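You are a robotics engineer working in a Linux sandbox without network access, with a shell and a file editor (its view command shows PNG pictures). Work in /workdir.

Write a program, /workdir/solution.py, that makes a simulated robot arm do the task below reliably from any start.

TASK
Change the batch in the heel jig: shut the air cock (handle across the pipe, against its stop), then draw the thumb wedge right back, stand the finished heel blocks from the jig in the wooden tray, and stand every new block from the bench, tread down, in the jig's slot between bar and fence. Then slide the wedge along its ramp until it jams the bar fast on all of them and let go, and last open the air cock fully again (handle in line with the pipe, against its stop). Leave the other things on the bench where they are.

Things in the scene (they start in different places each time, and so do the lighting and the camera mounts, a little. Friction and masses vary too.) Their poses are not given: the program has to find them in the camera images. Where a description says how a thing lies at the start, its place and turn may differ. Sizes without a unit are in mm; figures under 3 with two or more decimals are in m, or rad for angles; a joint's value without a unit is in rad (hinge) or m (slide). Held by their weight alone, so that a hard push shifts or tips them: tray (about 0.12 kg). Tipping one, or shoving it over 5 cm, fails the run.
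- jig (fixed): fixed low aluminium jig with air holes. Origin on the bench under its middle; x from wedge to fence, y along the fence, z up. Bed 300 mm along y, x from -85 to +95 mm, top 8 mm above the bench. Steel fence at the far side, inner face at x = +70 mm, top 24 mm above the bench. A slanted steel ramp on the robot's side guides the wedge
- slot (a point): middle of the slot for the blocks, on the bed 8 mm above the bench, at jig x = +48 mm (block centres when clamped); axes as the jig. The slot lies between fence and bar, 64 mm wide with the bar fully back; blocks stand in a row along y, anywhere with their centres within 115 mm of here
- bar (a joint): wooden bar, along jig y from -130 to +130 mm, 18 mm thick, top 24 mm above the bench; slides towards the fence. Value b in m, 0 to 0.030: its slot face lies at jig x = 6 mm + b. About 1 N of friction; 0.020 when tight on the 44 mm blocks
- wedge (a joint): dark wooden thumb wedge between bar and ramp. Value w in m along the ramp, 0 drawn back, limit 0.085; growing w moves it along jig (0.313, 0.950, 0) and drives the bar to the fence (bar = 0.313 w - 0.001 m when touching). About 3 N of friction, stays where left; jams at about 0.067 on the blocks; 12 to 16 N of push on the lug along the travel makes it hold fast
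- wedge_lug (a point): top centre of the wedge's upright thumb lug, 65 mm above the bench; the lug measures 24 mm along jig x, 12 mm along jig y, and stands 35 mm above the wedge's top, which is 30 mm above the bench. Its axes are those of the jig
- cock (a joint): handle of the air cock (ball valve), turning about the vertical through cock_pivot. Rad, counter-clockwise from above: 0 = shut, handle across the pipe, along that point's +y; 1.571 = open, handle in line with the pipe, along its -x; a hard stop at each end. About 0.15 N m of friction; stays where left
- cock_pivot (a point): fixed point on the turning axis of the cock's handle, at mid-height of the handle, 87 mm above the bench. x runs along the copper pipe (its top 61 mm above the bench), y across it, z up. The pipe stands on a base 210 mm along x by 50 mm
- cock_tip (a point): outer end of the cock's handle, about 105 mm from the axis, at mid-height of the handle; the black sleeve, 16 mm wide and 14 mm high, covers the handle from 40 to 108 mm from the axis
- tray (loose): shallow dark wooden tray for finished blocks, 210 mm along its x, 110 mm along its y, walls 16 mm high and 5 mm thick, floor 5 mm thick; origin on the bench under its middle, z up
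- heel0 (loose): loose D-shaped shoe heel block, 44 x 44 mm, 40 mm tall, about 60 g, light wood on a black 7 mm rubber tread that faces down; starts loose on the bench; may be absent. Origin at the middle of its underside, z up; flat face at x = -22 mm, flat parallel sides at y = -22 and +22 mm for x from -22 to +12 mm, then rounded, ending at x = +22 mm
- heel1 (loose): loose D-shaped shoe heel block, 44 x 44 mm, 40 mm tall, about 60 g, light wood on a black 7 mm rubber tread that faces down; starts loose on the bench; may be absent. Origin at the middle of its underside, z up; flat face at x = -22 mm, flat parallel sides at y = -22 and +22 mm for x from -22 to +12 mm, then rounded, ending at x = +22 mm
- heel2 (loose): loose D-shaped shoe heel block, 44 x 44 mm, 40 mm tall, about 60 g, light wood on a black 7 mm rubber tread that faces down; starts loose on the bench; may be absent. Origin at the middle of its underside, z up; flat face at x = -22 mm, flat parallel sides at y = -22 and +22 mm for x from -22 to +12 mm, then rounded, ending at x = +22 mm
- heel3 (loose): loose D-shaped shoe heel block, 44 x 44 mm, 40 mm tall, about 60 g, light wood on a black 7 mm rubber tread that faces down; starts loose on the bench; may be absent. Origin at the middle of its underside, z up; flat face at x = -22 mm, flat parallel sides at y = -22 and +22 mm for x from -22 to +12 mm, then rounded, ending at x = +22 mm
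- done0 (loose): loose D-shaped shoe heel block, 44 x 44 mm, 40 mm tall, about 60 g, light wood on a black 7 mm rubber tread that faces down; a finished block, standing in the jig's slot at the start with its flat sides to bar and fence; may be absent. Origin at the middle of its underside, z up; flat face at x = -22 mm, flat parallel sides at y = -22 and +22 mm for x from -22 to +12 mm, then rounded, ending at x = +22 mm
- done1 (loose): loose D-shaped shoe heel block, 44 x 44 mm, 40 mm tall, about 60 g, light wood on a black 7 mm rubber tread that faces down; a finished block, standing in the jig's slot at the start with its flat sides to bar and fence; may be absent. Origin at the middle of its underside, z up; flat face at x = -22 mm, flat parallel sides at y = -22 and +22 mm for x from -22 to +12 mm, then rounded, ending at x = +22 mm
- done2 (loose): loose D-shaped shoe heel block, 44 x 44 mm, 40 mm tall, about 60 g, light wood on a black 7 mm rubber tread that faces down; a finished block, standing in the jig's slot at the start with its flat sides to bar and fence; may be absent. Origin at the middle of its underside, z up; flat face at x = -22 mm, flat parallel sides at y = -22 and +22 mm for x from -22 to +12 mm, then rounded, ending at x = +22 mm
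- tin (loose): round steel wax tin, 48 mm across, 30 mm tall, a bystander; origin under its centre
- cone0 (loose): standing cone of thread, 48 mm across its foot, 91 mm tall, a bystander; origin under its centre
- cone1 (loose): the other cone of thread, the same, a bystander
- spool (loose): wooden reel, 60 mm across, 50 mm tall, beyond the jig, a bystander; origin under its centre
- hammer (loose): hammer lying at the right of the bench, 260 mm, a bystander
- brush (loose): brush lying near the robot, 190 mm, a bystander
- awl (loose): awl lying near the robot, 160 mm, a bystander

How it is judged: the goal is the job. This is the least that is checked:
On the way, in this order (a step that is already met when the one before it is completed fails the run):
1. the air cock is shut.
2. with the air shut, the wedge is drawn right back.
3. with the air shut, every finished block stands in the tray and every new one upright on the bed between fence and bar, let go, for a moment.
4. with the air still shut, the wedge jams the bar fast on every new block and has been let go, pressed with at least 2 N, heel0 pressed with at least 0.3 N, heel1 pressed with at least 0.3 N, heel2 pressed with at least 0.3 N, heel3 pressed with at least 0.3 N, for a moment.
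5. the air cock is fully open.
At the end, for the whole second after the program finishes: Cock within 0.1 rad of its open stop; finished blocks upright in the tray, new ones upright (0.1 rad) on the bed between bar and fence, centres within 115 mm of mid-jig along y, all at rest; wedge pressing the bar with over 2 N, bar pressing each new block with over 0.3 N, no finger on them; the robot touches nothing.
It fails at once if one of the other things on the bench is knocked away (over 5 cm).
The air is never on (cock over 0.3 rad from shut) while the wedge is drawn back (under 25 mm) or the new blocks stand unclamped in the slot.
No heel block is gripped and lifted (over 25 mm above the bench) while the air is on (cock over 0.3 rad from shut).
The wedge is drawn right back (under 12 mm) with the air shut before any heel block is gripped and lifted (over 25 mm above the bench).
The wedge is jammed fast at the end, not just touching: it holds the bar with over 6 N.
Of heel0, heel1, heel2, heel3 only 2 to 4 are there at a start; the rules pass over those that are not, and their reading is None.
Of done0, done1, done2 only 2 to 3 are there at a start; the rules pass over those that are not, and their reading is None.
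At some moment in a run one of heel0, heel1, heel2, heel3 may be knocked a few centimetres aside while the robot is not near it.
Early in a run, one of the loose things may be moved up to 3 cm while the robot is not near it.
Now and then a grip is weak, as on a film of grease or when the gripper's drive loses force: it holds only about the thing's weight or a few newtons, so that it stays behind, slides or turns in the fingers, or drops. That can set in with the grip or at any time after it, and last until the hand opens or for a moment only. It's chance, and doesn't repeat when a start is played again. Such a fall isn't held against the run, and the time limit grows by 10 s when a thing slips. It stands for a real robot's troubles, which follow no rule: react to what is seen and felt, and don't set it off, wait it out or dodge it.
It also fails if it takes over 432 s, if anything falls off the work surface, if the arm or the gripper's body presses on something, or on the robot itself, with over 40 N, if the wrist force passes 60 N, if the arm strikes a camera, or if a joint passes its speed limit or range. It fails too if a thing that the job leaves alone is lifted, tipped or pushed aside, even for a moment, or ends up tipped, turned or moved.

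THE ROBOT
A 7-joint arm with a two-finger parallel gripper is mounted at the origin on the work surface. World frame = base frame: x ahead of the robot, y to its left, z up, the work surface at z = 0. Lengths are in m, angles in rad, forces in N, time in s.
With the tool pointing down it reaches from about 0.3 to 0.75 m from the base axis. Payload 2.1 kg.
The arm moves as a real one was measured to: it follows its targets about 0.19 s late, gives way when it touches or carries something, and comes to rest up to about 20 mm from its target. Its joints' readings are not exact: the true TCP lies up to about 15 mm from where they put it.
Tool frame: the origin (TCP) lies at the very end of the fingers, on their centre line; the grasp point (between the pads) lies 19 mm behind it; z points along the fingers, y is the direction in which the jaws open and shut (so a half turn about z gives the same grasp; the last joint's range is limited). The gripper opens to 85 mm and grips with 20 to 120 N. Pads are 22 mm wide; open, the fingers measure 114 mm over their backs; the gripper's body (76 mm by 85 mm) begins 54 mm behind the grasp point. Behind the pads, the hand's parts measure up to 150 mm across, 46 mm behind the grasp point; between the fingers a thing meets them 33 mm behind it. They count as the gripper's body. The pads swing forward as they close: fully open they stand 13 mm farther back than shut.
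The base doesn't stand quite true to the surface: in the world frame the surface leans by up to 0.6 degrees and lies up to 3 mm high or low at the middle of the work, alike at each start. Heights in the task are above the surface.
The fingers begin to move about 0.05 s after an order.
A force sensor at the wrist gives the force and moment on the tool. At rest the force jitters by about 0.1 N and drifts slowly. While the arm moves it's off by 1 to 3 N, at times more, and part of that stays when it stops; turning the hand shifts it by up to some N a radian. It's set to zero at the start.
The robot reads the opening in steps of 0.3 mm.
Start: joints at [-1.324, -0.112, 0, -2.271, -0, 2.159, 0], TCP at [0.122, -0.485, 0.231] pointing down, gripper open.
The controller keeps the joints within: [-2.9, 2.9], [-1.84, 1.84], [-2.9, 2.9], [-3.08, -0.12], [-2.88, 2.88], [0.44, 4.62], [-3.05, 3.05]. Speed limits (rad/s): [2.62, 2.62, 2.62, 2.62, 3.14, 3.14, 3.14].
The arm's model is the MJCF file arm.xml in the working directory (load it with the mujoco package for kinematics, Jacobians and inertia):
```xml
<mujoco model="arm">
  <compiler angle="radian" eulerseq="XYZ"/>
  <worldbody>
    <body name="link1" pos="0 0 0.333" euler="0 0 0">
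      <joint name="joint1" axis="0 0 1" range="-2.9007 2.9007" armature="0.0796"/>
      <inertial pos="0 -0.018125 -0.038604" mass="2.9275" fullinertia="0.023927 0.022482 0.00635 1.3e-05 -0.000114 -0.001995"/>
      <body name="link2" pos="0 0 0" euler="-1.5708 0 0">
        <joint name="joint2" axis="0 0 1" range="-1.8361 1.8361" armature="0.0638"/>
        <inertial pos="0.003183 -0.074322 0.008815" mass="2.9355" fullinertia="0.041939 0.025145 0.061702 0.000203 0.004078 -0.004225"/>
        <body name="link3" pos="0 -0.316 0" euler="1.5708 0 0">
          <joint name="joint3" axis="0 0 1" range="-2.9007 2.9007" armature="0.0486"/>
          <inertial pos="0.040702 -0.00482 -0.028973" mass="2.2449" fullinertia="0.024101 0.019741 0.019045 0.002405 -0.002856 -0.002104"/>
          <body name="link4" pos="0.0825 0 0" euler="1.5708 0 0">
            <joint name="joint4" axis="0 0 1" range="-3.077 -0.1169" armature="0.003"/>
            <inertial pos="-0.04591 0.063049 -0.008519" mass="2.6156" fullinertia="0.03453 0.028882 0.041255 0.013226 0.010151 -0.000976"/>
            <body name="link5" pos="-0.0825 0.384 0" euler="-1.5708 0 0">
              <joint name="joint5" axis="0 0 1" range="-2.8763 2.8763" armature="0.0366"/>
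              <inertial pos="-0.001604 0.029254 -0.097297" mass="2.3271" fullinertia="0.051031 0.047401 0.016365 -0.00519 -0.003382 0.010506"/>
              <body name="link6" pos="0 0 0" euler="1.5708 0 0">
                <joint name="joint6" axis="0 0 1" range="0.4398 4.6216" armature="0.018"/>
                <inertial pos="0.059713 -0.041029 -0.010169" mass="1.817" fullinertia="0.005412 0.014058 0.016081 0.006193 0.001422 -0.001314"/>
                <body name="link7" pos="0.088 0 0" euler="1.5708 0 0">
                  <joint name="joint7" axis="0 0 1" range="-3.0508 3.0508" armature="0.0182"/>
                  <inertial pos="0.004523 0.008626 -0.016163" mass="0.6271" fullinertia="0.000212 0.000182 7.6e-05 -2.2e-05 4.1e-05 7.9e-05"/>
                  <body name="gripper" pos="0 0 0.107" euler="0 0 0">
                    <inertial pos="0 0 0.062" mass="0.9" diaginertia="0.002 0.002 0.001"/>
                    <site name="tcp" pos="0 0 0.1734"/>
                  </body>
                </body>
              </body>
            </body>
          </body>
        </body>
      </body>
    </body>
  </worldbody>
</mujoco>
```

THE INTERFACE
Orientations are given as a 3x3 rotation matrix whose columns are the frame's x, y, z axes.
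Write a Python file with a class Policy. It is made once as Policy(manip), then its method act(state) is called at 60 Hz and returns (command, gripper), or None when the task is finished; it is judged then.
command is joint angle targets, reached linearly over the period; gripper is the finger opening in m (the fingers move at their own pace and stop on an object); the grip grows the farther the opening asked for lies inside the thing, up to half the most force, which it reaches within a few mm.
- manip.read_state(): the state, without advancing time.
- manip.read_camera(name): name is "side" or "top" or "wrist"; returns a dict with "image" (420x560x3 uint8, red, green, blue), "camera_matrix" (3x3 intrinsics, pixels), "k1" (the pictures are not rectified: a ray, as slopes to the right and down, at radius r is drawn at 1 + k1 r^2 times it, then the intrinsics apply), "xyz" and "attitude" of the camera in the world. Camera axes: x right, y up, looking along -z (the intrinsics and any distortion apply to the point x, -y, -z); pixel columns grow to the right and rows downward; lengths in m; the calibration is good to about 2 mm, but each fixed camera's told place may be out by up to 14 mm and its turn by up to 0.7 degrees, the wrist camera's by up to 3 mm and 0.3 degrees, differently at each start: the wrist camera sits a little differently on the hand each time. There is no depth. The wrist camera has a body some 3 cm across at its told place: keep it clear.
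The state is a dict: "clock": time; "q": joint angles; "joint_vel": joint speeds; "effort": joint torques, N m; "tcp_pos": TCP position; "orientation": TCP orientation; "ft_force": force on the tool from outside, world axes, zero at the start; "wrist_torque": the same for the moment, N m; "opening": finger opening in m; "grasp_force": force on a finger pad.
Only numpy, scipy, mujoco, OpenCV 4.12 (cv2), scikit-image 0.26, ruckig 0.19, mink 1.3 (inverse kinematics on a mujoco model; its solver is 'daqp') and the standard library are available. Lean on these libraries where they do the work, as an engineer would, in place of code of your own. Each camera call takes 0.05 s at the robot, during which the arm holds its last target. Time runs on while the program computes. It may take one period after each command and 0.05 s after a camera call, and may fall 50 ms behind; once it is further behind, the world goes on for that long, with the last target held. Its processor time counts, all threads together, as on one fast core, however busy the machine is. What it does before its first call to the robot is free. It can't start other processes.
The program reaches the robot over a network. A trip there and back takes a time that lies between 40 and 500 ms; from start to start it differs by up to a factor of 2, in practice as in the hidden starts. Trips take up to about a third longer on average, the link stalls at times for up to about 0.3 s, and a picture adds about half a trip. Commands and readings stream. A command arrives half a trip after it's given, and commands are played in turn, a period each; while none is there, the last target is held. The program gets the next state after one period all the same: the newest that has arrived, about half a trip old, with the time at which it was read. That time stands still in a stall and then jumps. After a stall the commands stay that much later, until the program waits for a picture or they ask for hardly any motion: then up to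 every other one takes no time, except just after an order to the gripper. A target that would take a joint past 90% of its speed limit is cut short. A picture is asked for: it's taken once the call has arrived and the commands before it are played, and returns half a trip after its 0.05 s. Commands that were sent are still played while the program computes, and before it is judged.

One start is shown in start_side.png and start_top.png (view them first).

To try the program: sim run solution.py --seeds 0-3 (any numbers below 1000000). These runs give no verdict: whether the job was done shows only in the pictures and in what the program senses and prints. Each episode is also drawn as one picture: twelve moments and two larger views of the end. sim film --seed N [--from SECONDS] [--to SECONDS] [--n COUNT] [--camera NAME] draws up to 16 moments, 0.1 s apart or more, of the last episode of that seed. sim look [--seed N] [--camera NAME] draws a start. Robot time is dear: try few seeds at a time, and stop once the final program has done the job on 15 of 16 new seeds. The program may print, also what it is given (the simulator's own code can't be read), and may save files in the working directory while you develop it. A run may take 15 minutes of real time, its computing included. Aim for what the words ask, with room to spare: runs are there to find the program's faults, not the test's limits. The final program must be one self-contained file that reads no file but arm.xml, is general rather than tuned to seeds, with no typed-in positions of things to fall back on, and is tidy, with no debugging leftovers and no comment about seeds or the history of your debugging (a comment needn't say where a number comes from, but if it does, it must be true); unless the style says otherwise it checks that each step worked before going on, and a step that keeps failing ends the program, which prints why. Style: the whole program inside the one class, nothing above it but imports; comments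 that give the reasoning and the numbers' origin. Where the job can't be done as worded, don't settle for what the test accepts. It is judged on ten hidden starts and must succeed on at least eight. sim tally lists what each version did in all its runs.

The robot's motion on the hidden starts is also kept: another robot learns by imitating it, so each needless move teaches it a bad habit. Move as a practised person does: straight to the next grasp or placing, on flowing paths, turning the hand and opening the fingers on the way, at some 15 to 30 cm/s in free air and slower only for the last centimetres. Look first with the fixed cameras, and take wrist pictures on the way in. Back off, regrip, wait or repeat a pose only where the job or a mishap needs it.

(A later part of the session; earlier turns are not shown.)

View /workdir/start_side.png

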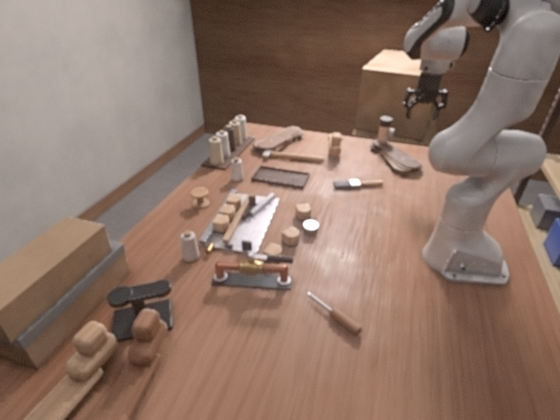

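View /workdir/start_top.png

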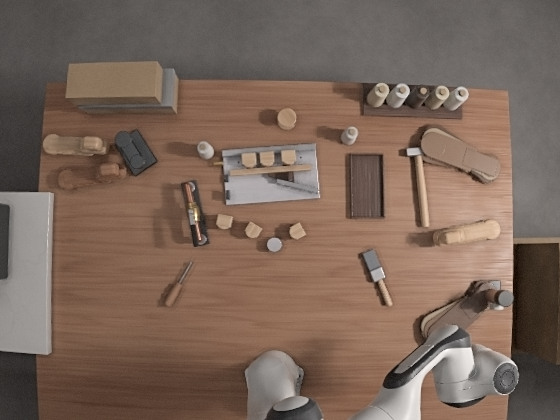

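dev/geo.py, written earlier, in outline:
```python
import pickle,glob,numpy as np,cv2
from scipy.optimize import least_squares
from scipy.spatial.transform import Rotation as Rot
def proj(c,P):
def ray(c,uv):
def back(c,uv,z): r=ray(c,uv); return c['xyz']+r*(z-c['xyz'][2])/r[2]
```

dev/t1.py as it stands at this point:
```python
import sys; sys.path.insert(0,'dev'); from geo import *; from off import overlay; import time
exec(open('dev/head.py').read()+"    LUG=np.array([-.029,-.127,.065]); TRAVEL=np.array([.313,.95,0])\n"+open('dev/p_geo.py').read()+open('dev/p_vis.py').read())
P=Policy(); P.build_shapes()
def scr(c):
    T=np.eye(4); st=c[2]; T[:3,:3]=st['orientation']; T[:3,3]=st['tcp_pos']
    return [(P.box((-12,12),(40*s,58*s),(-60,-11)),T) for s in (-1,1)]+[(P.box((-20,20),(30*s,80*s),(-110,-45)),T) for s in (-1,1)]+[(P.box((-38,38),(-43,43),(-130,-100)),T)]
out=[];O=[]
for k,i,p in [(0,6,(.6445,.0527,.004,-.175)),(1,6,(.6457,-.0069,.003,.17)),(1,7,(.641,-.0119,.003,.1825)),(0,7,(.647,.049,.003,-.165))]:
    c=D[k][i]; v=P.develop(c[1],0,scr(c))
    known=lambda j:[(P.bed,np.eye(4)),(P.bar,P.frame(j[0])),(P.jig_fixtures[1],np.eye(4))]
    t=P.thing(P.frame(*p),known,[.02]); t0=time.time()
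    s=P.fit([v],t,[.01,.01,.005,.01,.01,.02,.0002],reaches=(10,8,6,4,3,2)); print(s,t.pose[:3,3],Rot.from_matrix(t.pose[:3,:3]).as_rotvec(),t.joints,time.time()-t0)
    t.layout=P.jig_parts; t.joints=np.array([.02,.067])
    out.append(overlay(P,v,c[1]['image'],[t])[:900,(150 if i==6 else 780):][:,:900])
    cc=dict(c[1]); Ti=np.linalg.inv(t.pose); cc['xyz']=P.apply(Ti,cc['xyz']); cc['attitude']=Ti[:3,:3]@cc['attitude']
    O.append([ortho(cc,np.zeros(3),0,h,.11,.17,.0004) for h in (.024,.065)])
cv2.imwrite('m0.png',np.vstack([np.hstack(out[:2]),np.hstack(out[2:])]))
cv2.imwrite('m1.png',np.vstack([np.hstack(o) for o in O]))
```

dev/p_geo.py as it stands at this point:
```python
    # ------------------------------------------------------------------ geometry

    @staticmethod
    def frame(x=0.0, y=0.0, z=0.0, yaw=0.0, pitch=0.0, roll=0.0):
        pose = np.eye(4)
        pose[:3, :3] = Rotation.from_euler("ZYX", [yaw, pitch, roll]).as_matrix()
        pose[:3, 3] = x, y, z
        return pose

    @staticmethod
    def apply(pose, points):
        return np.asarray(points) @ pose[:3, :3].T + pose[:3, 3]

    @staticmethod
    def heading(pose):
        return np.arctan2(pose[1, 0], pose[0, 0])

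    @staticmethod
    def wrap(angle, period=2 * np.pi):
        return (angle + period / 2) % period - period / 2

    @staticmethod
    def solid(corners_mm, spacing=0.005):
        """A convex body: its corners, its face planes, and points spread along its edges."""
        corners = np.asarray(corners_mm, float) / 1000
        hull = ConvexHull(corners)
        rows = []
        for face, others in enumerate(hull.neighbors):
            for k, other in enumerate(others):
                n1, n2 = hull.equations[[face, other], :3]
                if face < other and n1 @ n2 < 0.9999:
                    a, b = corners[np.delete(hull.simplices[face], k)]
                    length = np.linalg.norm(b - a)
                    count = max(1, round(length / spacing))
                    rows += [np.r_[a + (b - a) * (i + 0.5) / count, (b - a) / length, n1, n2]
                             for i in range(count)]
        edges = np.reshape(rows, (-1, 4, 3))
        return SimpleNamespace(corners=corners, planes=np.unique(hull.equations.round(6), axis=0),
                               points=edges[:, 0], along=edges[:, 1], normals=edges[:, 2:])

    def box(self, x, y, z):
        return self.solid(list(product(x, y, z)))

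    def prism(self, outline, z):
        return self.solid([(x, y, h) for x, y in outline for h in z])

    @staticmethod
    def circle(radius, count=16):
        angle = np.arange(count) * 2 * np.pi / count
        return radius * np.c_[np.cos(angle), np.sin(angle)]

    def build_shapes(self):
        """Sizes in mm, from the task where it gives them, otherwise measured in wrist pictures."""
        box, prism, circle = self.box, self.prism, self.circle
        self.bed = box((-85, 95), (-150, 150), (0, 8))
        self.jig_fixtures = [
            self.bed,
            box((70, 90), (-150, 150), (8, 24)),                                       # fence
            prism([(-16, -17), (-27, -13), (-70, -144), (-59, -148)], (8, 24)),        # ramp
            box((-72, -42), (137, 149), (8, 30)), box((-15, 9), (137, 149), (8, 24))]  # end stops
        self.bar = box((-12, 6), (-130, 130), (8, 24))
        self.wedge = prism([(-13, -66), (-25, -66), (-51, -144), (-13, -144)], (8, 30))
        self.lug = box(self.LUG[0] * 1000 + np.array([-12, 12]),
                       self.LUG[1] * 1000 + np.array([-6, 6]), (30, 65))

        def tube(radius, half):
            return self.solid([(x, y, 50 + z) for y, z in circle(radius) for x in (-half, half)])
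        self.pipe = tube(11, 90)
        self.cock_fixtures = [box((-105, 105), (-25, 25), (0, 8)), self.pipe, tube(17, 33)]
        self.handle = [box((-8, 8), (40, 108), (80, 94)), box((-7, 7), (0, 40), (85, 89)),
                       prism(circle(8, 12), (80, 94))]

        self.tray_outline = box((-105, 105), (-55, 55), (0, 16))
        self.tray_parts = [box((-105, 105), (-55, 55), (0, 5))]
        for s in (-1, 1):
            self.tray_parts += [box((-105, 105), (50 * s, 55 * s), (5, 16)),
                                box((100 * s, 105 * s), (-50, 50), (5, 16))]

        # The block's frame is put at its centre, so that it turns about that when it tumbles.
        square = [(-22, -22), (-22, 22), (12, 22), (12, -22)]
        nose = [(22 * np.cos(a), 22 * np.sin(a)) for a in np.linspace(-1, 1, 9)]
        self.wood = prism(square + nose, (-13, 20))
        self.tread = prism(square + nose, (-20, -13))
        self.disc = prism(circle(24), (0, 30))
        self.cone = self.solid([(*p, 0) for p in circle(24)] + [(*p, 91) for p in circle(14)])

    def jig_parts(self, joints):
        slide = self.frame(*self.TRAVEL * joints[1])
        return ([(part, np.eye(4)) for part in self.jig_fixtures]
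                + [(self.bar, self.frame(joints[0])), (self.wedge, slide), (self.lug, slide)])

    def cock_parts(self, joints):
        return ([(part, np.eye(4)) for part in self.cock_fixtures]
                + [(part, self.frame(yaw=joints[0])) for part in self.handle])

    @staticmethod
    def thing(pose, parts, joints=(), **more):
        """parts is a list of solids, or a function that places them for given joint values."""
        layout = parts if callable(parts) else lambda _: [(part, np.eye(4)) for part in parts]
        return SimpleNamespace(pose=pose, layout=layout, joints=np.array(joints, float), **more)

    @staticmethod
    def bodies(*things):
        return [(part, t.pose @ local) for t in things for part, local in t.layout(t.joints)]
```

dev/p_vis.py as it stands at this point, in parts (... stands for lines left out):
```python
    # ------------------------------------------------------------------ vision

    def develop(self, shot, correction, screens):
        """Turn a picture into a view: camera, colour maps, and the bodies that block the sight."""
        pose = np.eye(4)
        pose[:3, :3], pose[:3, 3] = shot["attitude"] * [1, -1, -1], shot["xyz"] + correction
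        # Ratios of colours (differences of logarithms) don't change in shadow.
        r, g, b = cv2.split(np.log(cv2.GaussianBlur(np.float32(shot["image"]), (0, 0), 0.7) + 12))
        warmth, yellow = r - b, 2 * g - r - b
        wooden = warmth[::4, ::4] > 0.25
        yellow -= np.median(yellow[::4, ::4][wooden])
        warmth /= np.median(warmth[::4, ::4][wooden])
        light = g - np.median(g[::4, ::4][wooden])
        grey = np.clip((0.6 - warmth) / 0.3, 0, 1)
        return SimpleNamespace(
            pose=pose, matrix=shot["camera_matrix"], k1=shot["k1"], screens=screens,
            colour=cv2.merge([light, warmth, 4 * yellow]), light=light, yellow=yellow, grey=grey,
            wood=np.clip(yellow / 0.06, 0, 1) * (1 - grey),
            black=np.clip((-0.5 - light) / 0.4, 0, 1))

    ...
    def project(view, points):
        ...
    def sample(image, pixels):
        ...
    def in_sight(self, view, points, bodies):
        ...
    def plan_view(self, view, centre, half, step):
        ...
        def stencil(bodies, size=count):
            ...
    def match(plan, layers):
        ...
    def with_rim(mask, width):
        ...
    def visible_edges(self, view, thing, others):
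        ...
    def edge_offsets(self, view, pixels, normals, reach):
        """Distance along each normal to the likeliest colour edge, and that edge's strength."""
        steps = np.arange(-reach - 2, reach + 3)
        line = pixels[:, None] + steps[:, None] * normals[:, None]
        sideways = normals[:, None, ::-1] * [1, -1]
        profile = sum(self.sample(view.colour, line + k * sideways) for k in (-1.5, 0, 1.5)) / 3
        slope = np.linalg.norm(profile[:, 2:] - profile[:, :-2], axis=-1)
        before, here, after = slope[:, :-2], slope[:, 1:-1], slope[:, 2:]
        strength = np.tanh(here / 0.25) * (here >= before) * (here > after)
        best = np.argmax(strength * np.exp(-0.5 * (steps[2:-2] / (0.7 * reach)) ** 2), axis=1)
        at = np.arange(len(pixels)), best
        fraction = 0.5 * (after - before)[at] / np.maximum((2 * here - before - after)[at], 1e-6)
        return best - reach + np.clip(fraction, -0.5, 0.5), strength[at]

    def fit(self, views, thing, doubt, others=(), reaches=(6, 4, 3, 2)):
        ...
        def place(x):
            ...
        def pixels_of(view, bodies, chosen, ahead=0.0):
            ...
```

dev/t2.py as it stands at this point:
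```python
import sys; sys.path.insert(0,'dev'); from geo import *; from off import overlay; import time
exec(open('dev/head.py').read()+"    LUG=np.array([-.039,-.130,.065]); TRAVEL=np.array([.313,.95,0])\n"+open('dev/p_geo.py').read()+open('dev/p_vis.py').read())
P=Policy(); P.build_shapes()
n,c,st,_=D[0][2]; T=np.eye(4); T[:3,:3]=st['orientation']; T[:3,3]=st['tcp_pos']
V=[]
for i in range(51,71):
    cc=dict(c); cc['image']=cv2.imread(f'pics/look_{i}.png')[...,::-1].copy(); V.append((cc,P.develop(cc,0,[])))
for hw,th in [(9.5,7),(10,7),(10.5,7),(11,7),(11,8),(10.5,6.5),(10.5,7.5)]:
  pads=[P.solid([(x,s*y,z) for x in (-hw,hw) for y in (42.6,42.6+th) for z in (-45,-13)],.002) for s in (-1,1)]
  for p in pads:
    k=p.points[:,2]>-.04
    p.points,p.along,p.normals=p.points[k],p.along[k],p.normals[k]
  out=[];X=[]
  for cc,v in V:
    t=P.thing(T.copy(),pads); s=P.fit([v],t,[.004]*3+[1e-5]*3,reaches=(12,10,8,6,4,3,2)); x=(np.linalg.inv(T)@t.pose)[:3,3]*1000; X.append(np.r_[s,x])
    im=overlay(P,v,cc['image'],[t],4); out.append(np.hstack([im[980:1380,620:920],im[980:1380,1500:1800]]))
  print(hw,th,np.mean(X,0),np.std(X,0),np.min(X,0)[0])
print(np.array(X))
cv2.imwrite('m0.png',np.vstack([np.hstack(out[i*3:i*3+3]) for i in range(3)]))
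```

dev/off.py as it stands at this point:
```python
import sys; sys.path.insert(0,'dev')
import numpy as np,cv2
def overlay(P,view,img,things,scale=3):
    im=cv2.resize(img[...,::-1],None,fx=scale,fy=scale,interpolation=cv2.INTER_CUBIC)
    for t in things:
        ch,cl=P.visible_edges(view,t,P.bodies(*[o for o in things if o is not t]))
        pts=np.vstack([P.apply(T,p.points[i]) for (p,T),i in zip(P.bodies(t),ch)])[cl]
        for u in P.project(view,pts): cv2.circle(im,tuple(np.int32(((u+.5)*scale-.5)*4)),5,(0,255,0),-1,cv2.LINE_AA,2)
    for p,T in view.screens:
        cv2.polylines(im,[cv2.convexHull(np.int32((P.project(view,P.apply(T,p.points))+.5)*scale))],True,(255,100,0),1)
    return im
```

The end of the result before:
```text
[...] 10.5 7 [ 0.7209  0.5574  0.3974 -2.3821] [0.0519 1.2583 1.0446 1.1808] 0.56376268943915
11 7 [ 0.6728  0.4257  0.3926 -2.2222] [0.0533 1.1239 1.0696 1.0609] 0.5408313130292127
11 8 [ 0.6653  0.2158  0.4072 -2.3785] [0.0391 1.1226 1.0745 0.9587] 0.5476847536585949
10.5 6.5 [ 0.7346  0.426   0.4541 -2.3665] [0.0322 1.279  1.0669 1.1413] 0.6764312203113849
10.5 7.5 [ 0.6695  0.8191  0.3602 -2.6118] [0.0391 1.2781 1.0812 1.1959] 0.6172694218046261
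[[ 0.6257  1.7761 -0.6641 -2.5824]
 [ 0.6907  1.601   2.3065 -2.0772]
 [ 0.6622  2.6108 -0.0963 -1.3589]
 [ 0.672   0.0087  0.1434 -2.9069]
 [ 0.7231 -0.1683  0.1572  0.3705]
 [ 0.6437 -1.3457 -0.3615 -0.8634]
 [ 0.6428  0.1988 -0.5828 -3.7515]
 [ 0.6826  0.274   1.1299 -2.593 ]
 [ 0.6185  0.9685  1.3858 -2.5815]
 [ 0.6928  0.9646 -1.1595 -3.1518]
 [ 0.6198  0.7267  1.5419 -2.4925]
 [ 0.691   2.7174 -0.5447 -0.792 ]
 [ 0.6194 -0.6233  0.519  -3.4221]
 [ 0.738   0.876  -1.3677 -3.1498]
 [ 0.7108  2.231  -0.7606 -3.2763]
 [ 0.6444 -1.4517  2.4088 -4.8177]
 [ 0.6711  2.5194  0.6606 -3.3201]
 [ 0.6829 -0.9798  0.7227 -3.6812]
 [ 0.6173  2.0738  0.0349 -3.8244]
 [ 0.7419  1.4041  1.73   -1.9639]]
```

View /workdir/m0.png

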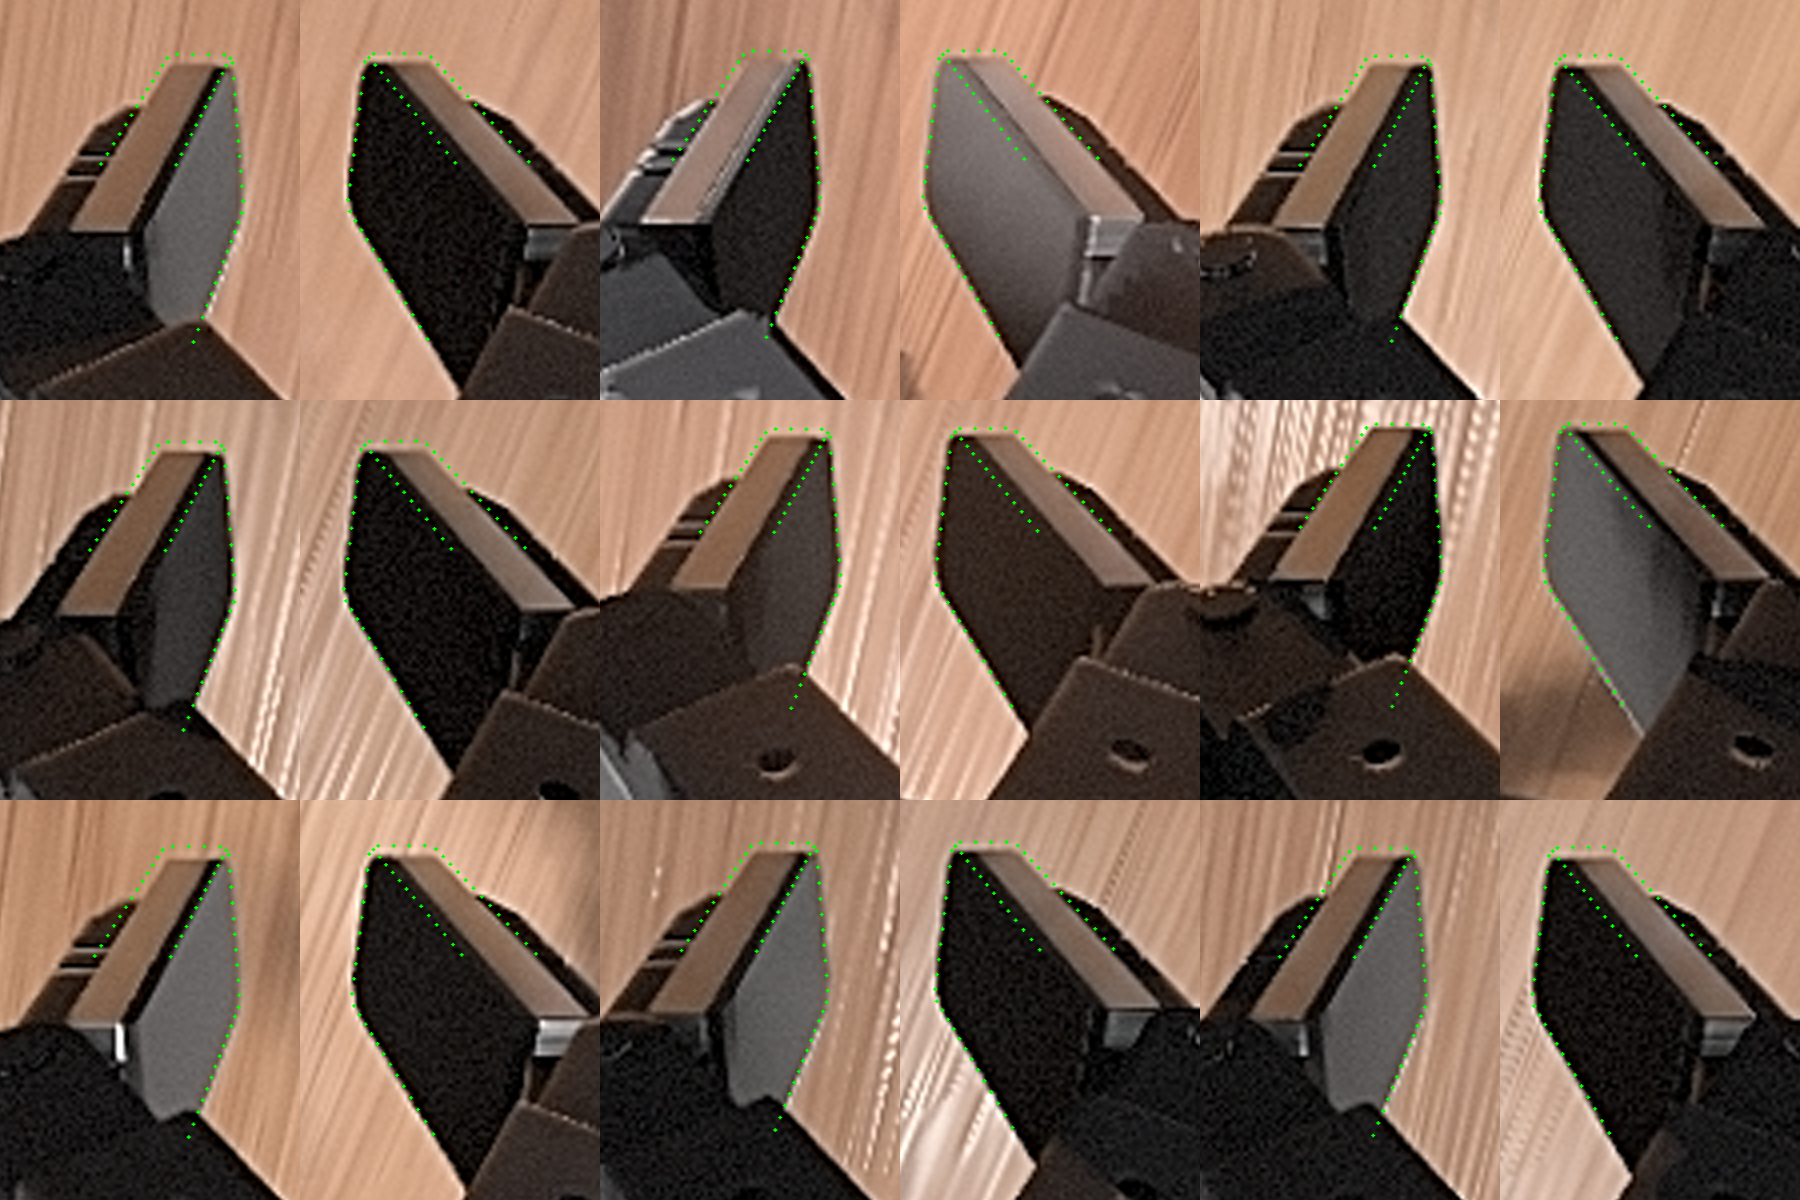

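```bash
cd /workdir; cat > dev/p_init.py <<'EOF'
    """Changes the batch in the heel jig.

    The top camera gives the layout. A wrist picture on the way in to each grasp places the thing
    relative to the hand, which cancels the error of the joint readings. The job is a generator that
    yields one command a period; a step that keeps failing raises RuntimeError, which ends it.
    Lengths are in m unless marked, forces in N.
    """

    DT = 1 / 60
    TRIES = 4

    # The arm is a spring to its targets: joint springs and dampers plus a Cartesian set at the
    # flange. Stiffnesses agree with a fit of logged torques to target errors; the dampers are those
    # usual with these springs and give about the stated lag.
    JOINT_SPRING = np.array([40, 30, 50, 25, 35, 25, 10.0])
    JOINT_DAMPER = np.array([4, 6, 5, 5, 3, 2, 1.0])
    FLANGE_SPRING = np.array([400, 400, 400, 15, 15, 15.0])
    FLANGE_DAMPER = np.array([37, 37, 37, 2, 2, 2.0])
    # Torque beyond the rigid model, fitted to logged free motion: a constant and a share of the
    # gravity torque, once as a bias and once as dry friction.
    BIAS = np.array([[-0.40, -0.79, 0.0, -1.15, 0.0, 0.04, 0.0], [0, 0.032, 0, 0.096, 0, 0, 0]])
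    FRICTION = np.array([[0.82, 0.50, 0.85, 0.72, 0.50, 0.71, 0.52], [0, 0.019, 0, 0.009, 0, 0, 0]])

    FAST, NEAR, SLOW = 0.28, 0.14, 0.05         # m/s: free air, beside things, last centimetre
    TURN_RATE = 1.6                             # rad/s, half the wrist joints' limit

    TRAVEL = np.array([0.313, 0.950, 0.0])      # of the wedge, in the jig's frame
    LUG = np.array([-0.039, -0.130, 0.065])     # its top when drawn back, measured in wrist pictures
    JAMMED = 0.067
    OPEN = 1.571

    def __init__(self, manip):
        cv2.setNumThreads(1)
        self.manip = manip
        self.model = mujoco.MjModel.from_xml_path("arm.xml")
        self.arm = mink.Configuration(self.model)
        self.tool_task = mink.FrameTask("tcp", "site", position_cost=1.0, orientation_cost=0.3)
        # The spare freedom keeps the elbow up (joint 3 near 0) unless the tool needs otherwise.
        self.elbow_task = mink.PostureTask(self.model, cost=np.array([0, 0, 0.01, 0, 0, 0, 0]))
        self.elbow_task.set_target(np.zeros(7))
        self.joint_limits = [mink.ConfigurationLimit(self.model, min_distance_from_limits=0.05)]
        # Set-points are averaged over half a second, which rounds corners, starts and stops.
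        self.window = np.hanning(32)[1:-1] / np.hanning(32).sum()
        self.build_shapes()
        self.hands = {}
        self.top_correction = np.eye(4)
        self.wrist_correction = np.zeros(3)
        self.state = None
        self.program = self.job()

    def act(self, state):
        self.state = state
        try:
            return next(self.program, None)
        except RuntimeError as why:
            print(f"Stopped at {state['clock']:.0f} s: {why}")
            return None

EOF
python - <<'EOF'
import re
s=open('dev/p_geo.py').read()
a=s.index("        self.jig_fixtures = ["); b=s.index("        self.lug = ")
s=s[:a]+'''        fence = box((70, 90), (-150, 150), (8, 24))
        ramp = prism([(-15, -18.5), (-26.5, -14.7), (-69, -144), (-57.5, -147.8)], (8, 27))
        self.jig_fixtures = [self.bed, fence, ramp]
        self.bar = box((-12, 6), (-130, 130), (8, 24))
        self.wedge = prism([(-13, -65), (-29, -65), (-55, -143), (-13, -143)], (8, 30))
'''+s[b:]
s=s.replace('''        self.pipe = tube(11, 90)
        self.cock_fixtures = [box((-105, 105), (-25, 25), (0, 8)), self.pipe, tube(17, 33)]
''','''        self.pipe, self.valve = tube(11, 92), tube(17, 33)
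        self.cock_fixtures = [box((-105, 105), (-25, 25), (0, 8)), self.pipe, self.valve]
''')
s=s.replace("circle(14)","circle(17)")
s=s.replace('''    def jig_parts(''','''    @staticmethod
    def pad_setback(opening):
        """The pads swing on an arc: 13 mm behind the TCP when fully open."""
        return 0.013 * (opening / 0.085) ** 2.4

    def hand_parts(self, opening):
        """The gripper and wrist camera in the tool frame, for clearance and for what they hide."""
        gap = 2 * round(opening * 500)
        if gap not in self.hands:
            y, z = gap / 2, -1000 * self.pad_setback(gap / 1000)
            knuckle = 63 + 12 * gap / 85
            parts = [self.box((-38, 38), (-43, 43), (-260, -95)),
                     self.box((-85, -54), (-6, 25), (-158, -128))]
            for s in (-1, 1):
                pad = [(y, z), (y + 9, z), (y + 14.5, z - 15), (y + 14.5, z - 40), (y, z - 40)]
                links = [(y, z - 38), (y + 24, z - 42), (knuckle, -62), (knuckle, -100), (12, -100)]
                parts += [self.solid([(x, s * a, b) for x in (-half, half) for a, b in side], 1)
                          for side, half in ((pad, 11), (links, 19))]
            # The body's front is a low dome: it stops things 52 mm behind the TCP but hides little.
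            self.hands[gap] = parts + [self.box((-38, 38), (-43, 43), (-95, -73))]
        return self.hands[gap]

    def jig_parts(''')
s=s.replace('''    def box(self, x, y, z):
        return self.solid(list(product(x, y, z)))
''','''    def box(self, x, y, z, spacing=0.005):
        return self.solid(list(product(x, y, z)), spacing)
''')
s=s.replace('''            parts = [self.box((-38, 38), (-43, 43), (-260, -95)),
                     self.box((-85, -54), (-6, 25), (-158, -128))]
''','''            parts = []
''').replace('''            # The body's front is a low dome: it stops things 52 mm behind the TCP but hides little.
            self.hands[gap] = parts + [self.box((-38, 38), (-43, 43), (-95, -73))]
''','''            self.hands[gap] = parts + self.hand_body
''').replace('''        self.disc = ''','''        camera = box((-85, -54), (-6, 25), (-158, -128), 1)
        self.hand_body = [box((-38, 38), (-43, 43), (-260, -73), 1), camera]
        self.disc = ''')
open('dev/p_geo.py','w').write(s)
s=open('dev/p_vis.py').read()
a=s.index("    def develop"); b=s.index("    @staticmethod\n    def project")
s=s[:a]+'''    def develop(self, shot, screens):
        """Turn a picture into a view: camera, colour maps, and the bodies that block the sight."""
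        pose = np.eye(4)
        pose[:3, :3], pose[:3, 3] = shot["attitude"] * [1, -1, -1], shot["xyz"]
        image = cv2.GaussianBlur(np.float32(shot["image"]), (0, 0), 0.7) + 12
        # Most of any picture is bench; colours are taken relative to it, so the lighting drops out.
        few = image[::4, ::4].reshape(-1, 3)
        bench = np.median(few[few[:, 0] > 1.28 * few[:, 2]], axis=0)
        r, g, b = cv2.split(image / bench)
        light = np.log(g)
        # Ratios of colours don't change in shadow. Blocks and bare metal are both about 0.09 yellower
        # than the reddish bench; metal has none of the warmth (red over blue) of any wood.
        yellow = np.log(g * g / (r * b))
        warmth = 1 + np.log(r / b) / np.log(bench[0] / bench[2])
        grey = np.clip((0.6 - warmth) / 0.3, 0, 1)
        pale = np.clip(yellow / 0.06, 0, 1)
        return SimpleNamespace(
            pose=pose, matrix=shot["camera_matrix"], k1=shot["k1"], screens=screens,
            colour=cv2.merge([g, 3 * (r - g), 2 * (b - g)]), light=light, yellow=yellow, grey=grey,
            pale=pale, wood=pale * (1 - grey), black=np.clip((-0.5 - light) / 0.4, 0, 1))

    def look_top(self):
        view = self.develop(self.manip.read_camera("top"), [])
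        view.pose = self.top_correction @ view.pose
        return view

    def look_wrist(self, held=()):
        shot = self.manip.read_camera("wrist")
        self.state = self.manip.read_state()
        tool = self.tool_pose()
        parts = self.hand_parts(self.state["opening"])[:-1]
        view = self.develop(shot, [(part, tool) for part in parts]
                            + [(part, tool @ at) for part, at in held])
        view.pose[:3, 3] += tool[:3, :3] @ self.wrist_correction
        return view

    def calibrate_wrist(self):
        """The open pads are in every wrist picture; where they appear shows how the camera sits."""
        view = self.look_wrist()
        view.screens = []
        inner = 500 * self.state["opening"]
        pads = [self.box((-10.5, 10.5), (s * inner, s * (inner + 6.5)), (-45, -13), 0.002) for s in (-1, 1)]
        tool = self.tool_pose()
        fingers = self.thing(tool, pads)
        if self.fit([view], fingers, [0.003] * 3 + [1e-5] * 3, reaches=(12, 10, 8, 6, 4, 3, 2)) > 0.4:
            self.wrist_correction = -(np.linalg.inv(tool) @ fingers.pose)[:3, 3]

'''+s[b:]
s=s.replace("np.tanh(here / 0.25)","np.tanh(here / 0.18)")
open('dev/p_vis.py','w').write(s)
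EOF
cat > dev/p_find.py <<'EOF'
    # ------------------------------------------------------------------ finding things

    def spot(self, view, thing, evidence, paint, radius, turns, step=0.004):
        """Put a thing where its template, tried at the given turns, best matches the evidence."""
        extent = max(np.linalg.norm(part.corners[:, :2], axis=1).max() for part, _ in self.bodies(thing))
        size = round((extent + 0.035) / step)
        plan = self.plan_view(view, thing.pose[:3, 3] + [0, 0, thing.level], radius + size * step, step)
        allowed = (np.linalg.norm(plan.points - thing.pose[:3, 3], axis=-1) < radius + thing.level)
        allowed &= self.within_reach(plan.points)
        evidence, best = plan.of(evidence), (-np.inf, None)
        for turn in turns:
            pose = thing.pose @ self.frame(yaw=turn)
            template = paint(lambda part: plan.stencil([(part, pose)], size))
            score = np.where(allowed, self.match(plan, [(evidence, template)]), -np.inf)
            at = np.unravel_index(score.argmax(), score.shape)
            if score[at] > best[0]:
                pose[:2, 3] = plan.points[at][:2]
                best = score[at], pose
        thing.pose = best[1]

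    @staticmethod
    def within_reach(points):
        """The arm's ring of reach, ahead of the base, with a little to spare."""
        radius = np.linalg.norm(points[..., :2], axis=-1)
        return (radius > 0.24) & (radius < 0.79) & (points[..., 0] > 0.2)

    def spot_jig(self, view, radius, turns):
        self.spot(view, self.jig, 2 * view.grey - 1,
                  lambda draw: self.with_rim(draw(self.bed), 4), radius, turns)

    def spot_tray(self, view, radius, turns):
        dark_wood = np.clip(-view.light, 0, 0.8) * (1 - view.pale) - 0.2
        self.spot(view, self.tray, dark_wood,
                  lambda draw: self.with_rim(draw(self.tray_outline), 3), radius, turns)

    def spot_cock(self, view, radius, turns):
        def brass_between_copper(draw):
            return np.maximum(2 * draw(self.valve), draw(self.pipe)) * (2 * draw(self.valve) - 1)
        self.spot(view, self.cock, np.clip(view.yellow / 0.2, -1, 1), brass_between_copper, radius, turns)

    def scan_joint(self, view, thing, index, values, parts, evidence, others=()):
        """Set a joint to the value at which its parts cover the most of their own colour."""
        plan = self.plan_view(view, thing.pose[:3, 3] + [0, 0, thing.level], 0.19, 0.002)
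        evidence = (2 * plan.of(evidence) - 1) * plan.seen * (1 - plan.stencil(others))
        scores = []
        for thing.joints[index] in values:
            moving = [(part, at) for part, at in self.bodies(thing) if any(part is p for p in parts)]
            scores.append((plan.stencil(moving) * evidence).sum())
        thing.joints[index] = values[np.argmax(scores)]

    def peaks(self, plan, score, least, apart):
        """Places where the score tops the threshold, best first, no two closer than apart."""
        score = np.where(self.within_reach(plan.points), score, -np.inf)
        while score.max() > least:
            point = plan.points[np.unravel_index(score.argmax(), score.shape)]
            score[np.linalg.norm(plan.points - point, axis=-1) < apart] = -np.inf
            yield point

    def over(self, thing, point, part, margin=0.0):
        """Whether a point lies over the given box-shaped part of a thing."""
        local = self.apply(np.linalg.inv(thing.pose), point)[..., :2]
        low, high = part.corners[:, :2].min(0), part.corners[:, :2].max(0)
        return ((local > low - margin) & (local < high + margin)).all(-1)

    def floor(self, point):
        """Height of what a block would stand on there, in the frame of the joint readings."""
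        for thing, part in ((self.jig, self.bed), (self.tray, self.tray_parts[0])):
            if self.over(thing, point, part):
                local = self.apply(np.linalg.inv(thing.pose), point)
                return self.apply(thing.pose, [*local[:2], part.corners[:, 2].max()])[2]
        marks = np.array([t.pose[:3, 3] for t in (self.jig, self.tray, self.cock)])
        return np.average(marks[:, 2], weights=np.linalg.norm(marks[:, :2] - point[:2], axis=1) ** -2)

    def block_places(self, view, centre, half, known=()):
        """Patches of light wood of a block's size, other than the bar and the known things."""
        plan = self.plan_view(view, centre, half, 0.003)
        wood = plan.of(view.wood) * (1 - plan.stencil(self.bodies(*known) + self.bodies(self.jig)[3:4]))
        disc = plan.stencil([(self.disc, self.frame(*centre - [0, 0, 0.015]))], 16)
        inside = cv2.erode(disc, None)
        rim = cv2.dilate(disc, None, iterations=4) - cv2.dilate(disc, None, iterations=2)
        score = self.match(plan, [(wood, inside / inside.sum() - rim / rim.sum())])
        # The reel beyond the jig is of the same wood, but nothing of the job is out there.
        beyond = self.apply(np.linalg.inv(self.jig.pose), plan.points)[..., 0] > 0.11
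        return list(self.peaks(plan, np.where(beyond, 0, score), 0.62, 0.04))

    def new_block(self, point, finished):
        pose = self.frame(*point[:2], self.floor(point) + 0.02)
        return self.thing(pose, [self.wood, self.tread], finished=finished, spot=None, tumbled=False)

    def rank_block(self, view, block, radius, attitudes, step=0.002):
        """(score, pose) for each attitude at its best place; 1 is wood and tread just as expected."""
        centre = block.pose[:3, 3]
        size = round(0.055 / step)
        plan = self.plan_view(view, centre, radius + size * step, step)
        alike = self.bodies(*(b for b in self.blocks if b is not block)) + self.bodies(self.jig)[3:4]
        plan.seen *= 1 - plan.stencil(self.bodies(self.cock)[1:])
        wood = (2 * plan.of(view.wood) - 1) * (1 - 0.7 * plan.stencil(alike))
        black = 2 * plan.of(view.black) - 1
        far = np.linalg.norm(plan.points - centre, axis=-1) > radius
        ranked = []
        for attitude in attitudes:
            pose = attitude.copy()
            pose[:3, 3] = centre
            body, tread = (plan.stencil([(part, pose)], size) for part in (self.wood, self.tread))
            if self.apply(np.linalg.inv(pose), view.pose[:3, 3])[2] > -0.013:
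                tread *= 1 - body
            else:
                body *= 1 - tread
            score = np.where(far, -np.inf, self.match(plan, [(wood, body), (black, tread)]))
            at = np.unravel_index(score.argmax(), score.shape)
            pose[:3, 3] = plan.points[at]
            ranked.append((score[at], score[at] / (body + tread).sum(), pose))
        return [entry[1:] for entry in sorted(ranked, key=lambda entry: -entry[0])]

    def standing(self, count, start=0.0):
        return [self.frame(yaw=start + 2 * np.pi * k / count) for k in range(count)]

    def survey(self):
        """Find everything in one picture from above."""
        view = self.look_top()
        ahead = self.frame(0.5)
        self.jig = self.thing(ahead, self.jig_parts, [0.02, self.JAMMED], level=0.02)
        self.tray = self.thing(ahead, self.tray_parts, level=0.016)
        self.cock = self.thing(ahead, self.cock_parts, [self.OPEN], level=0.05)
        flat = [0.006, 0.006, 1e-5, 1e-5, 1e-5, 0.06]
        self.spot_jig(view, 0.35, np.arange(-0.7, 0.75, 0.1))     # its fence is on the far side
        self.spot_tray(view, 0.5, np.arange(-1.5, 1.6, 0.1))
        self.spot_cock(view, 0.5, np.arange(-1.5, 1.6, 0.1))
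        # The pipe is alike at both ends; the open handle is the grey thing along its -x half.
        handle = np.linspace([-0.01, 0, 0.09], [-0.1, 0, 0.09], 20)[None]
        self.cock.pose = max((self.cock.pose @ self.frame(yaw=turn) for turn in (0, np.pi)), key=lambda pose:
                             self.sample(view.grey, self.project(view, self.apply(pose, handle))).sum())
        for name, thing in (("jig", self.jig), ("tray", self.tray), ("air cock", self.cock)):
            if self.fit([view], thing, flat + [1e-5] * len(thing.joints), reaches=(2, 2, 2)) < 0.2:
                raise RuntimeError(f"the top camera doesn't show the {name}")

        # Finished blocks may stand almost touching, so they are sought along the slot's middle line.
        y = np.arange(-0.14, 0.14, 0.001)
        strip = np.stack(np.broadcast_arrays(np.linspace(0.044, 0.062, 5)[:, None], y, 0.048), -1)
        wood = self.sample(1 - view.grey, self.project(view, self.apply(self.jig.pose, strip))).mean(0)
        score = np.convolve(wood, np.hanning(48) ** 0.3 / (np.hanning(48) ** 0.3).sum(), "same")
        self.blocks = []
        while score.max() > 0.7:
            best = y[score.argmax()]
            score[np.abs(y - best) < 0.042] = 0
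            self.blocks.append(self.new_block(self.apply(self.jig.pose, [0.048, best, 0]), True))
        for block in self.blocks:
            block.pose = self.rank_block(view, block, 0.004, self.standing(4, self.heading(self.jig.pose)))[0][1]
        self.find_new_blocks(view)
        self.find_bystanders(view)
        finished = sum(b.finished for b in self.blocks)
        if not (2 <= finished <= 3 and 2 <= len(self.blocks) - finished <= 4):
            raise RuntimeError(f"saw {finished} finished and {len(self.blocks) - finished} new blocks")

    def find_new_blocks(self, view):
        places = self.block_places(view, np.array([0.5, 0, 0.035]), 0.5)
        for point in [p for p in places if not self.over(self.jig, p, self.bed)][:4]:
            block = self.new_block(point, False)
            self.blocks.append(block)
            block.pose = self.rank_block(view, block, 0.01, self.standing(24))[0][1]
            self.fit([view], block, [0.003, 0.003, 1e-5, 1e-5, 1e-5, 0.15], reaches=(2, 2))

    def find_bystanders(self, view):
        """Grey or white patches that are neither jig nor cock: the tin, the cones, parts of tools."""
        plan = self.plan_view(view, np.array([0.5, 0, 0.03]), 0.5, 0.003)
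        known = cv2.dilate(plan.stencil(self.bodies(self.jig, self.cock)), None, iterations=2)
        grey = plan.of(view.grey) * (1 - known)
        disc = plan.stencil([(self.disc, self.frame(0.5))], 16)
        self.bystanders = []
        for point in self.peaks(plan, self.match(plan, [(grey, self.with_rim(disc, 3))]), 0.45, 0.045):
            # A cone shows its wooden tip, which the bare tin and the brush's head have nothing like.
            near = np.linalg.norm(plan.points - point, axis=-1)
            tip = self.apply(self.frame(), point + (point - view.pose[:3, 3]) * [0.02, 0.02, 0])
            tall = plan.of(view.grey)[np.linalg.norm(plan.points - tip, axis=-1) < 0.012].min() < 0.5
            foot = point - (point - view.pose[:3, 3]) * (0.01 if tall else 0)
            self.bystanders.append(self.thing(self.frame(*foot[:2]), [self.cone if tall else self.disc], tall=tall))

EOF
cat > dev/build.sh <<'EOF'
cd /workdir; cat dev/head.py dev/p_init.py dev/p_geo.py dev/p_vis.py dev/p_find.py dev/p_move.py dev/p_job.py > solution.py
EOF
echo -n > dev/p_move.py; printf "    def job(self):\n        yield\n" > dev/p_job.py; sh dev/build.sh
cat > dev/t3.py <<'EOF'
import sys; sys.path[:0]=['dev','.']; from geo import *; from off import overlay; import time
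from solution import Policy
class M:
    def read_camera(s,n): return s.c
m=M(); P=Policy(m); out=[]
for seed,i in enumerate([1,2,3,4]+list(range(6,14))+list(range(15,51))):
    m.c=dict(D[0][0][1]); m.c['image']=cv2.imread(f'pics/look_{i}.png')[...,::-1].copy(); t0=time.time()
    try: P.survey(); e=''
    except RuntimeError as x: e=x
    print(seed,round(time.time()-t0,2),[round(P.heading(t.pose),2) for t in (P.jig,P.tray,P.cock)],''.join('DN'[not b.finished] for b in P.blocks),''.join('tC'[b.tall] for b in P.bystanders),e)
    im=overlay(P,P.look_top(),m.c['image'],[P.jig,P.tray,P.cock]+P.blocks+P.bystanders,2)[180:620,220:860]
    cv2.putText(im,str(seed),(5,430),0,1,(255,255,255),2); out.append(im)
for k in range(4): cv2.imwrite(f'm{k}.png',np.vstack([np.hstack(out[k*12+i*3:k*12+i*3+3]) for i in range(4)]))
EOF
sed -i 's/,5,(0,255,0)/,1+scale,(0,255,0)/' dev/off.py; python dev/t3.py
```

View /workdir/m0.png

```text
Traceback (most recent call last):
  File "/workdir/dev/t3.py", line 10, in <module>
    print(seed,round(time.time()-t0,2),[round(P.heading(t.pose),2) for t in (P.jig,P.tray,P.cock)],''.join('DN'[not b.finished] for b in P.blocks),''.join('tC'[b.tall] for b in P.bystanders),e)
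                                                                                                                                                   ~~~~~~~^^^^^^^^^^^^^^^^^^^^^^^^^^^^^^^^^^^^
  File "/workdir/dev/t3.py", line 10, in <genexpr>
    print(seed,round(time.time()-t0,2),[round(P.heading(t.pose),2) for t in (P.jig,P.tray,P.cock)],''.join('DN'[not b.finished] for b in P.blocks),''.join('tC'[b.tall] for b in P.bystanders),e)
                                                                                                                                                           ~~~~^^^^^^^^
TypeError: string indices must be integers, not 'numpy.bool'
```

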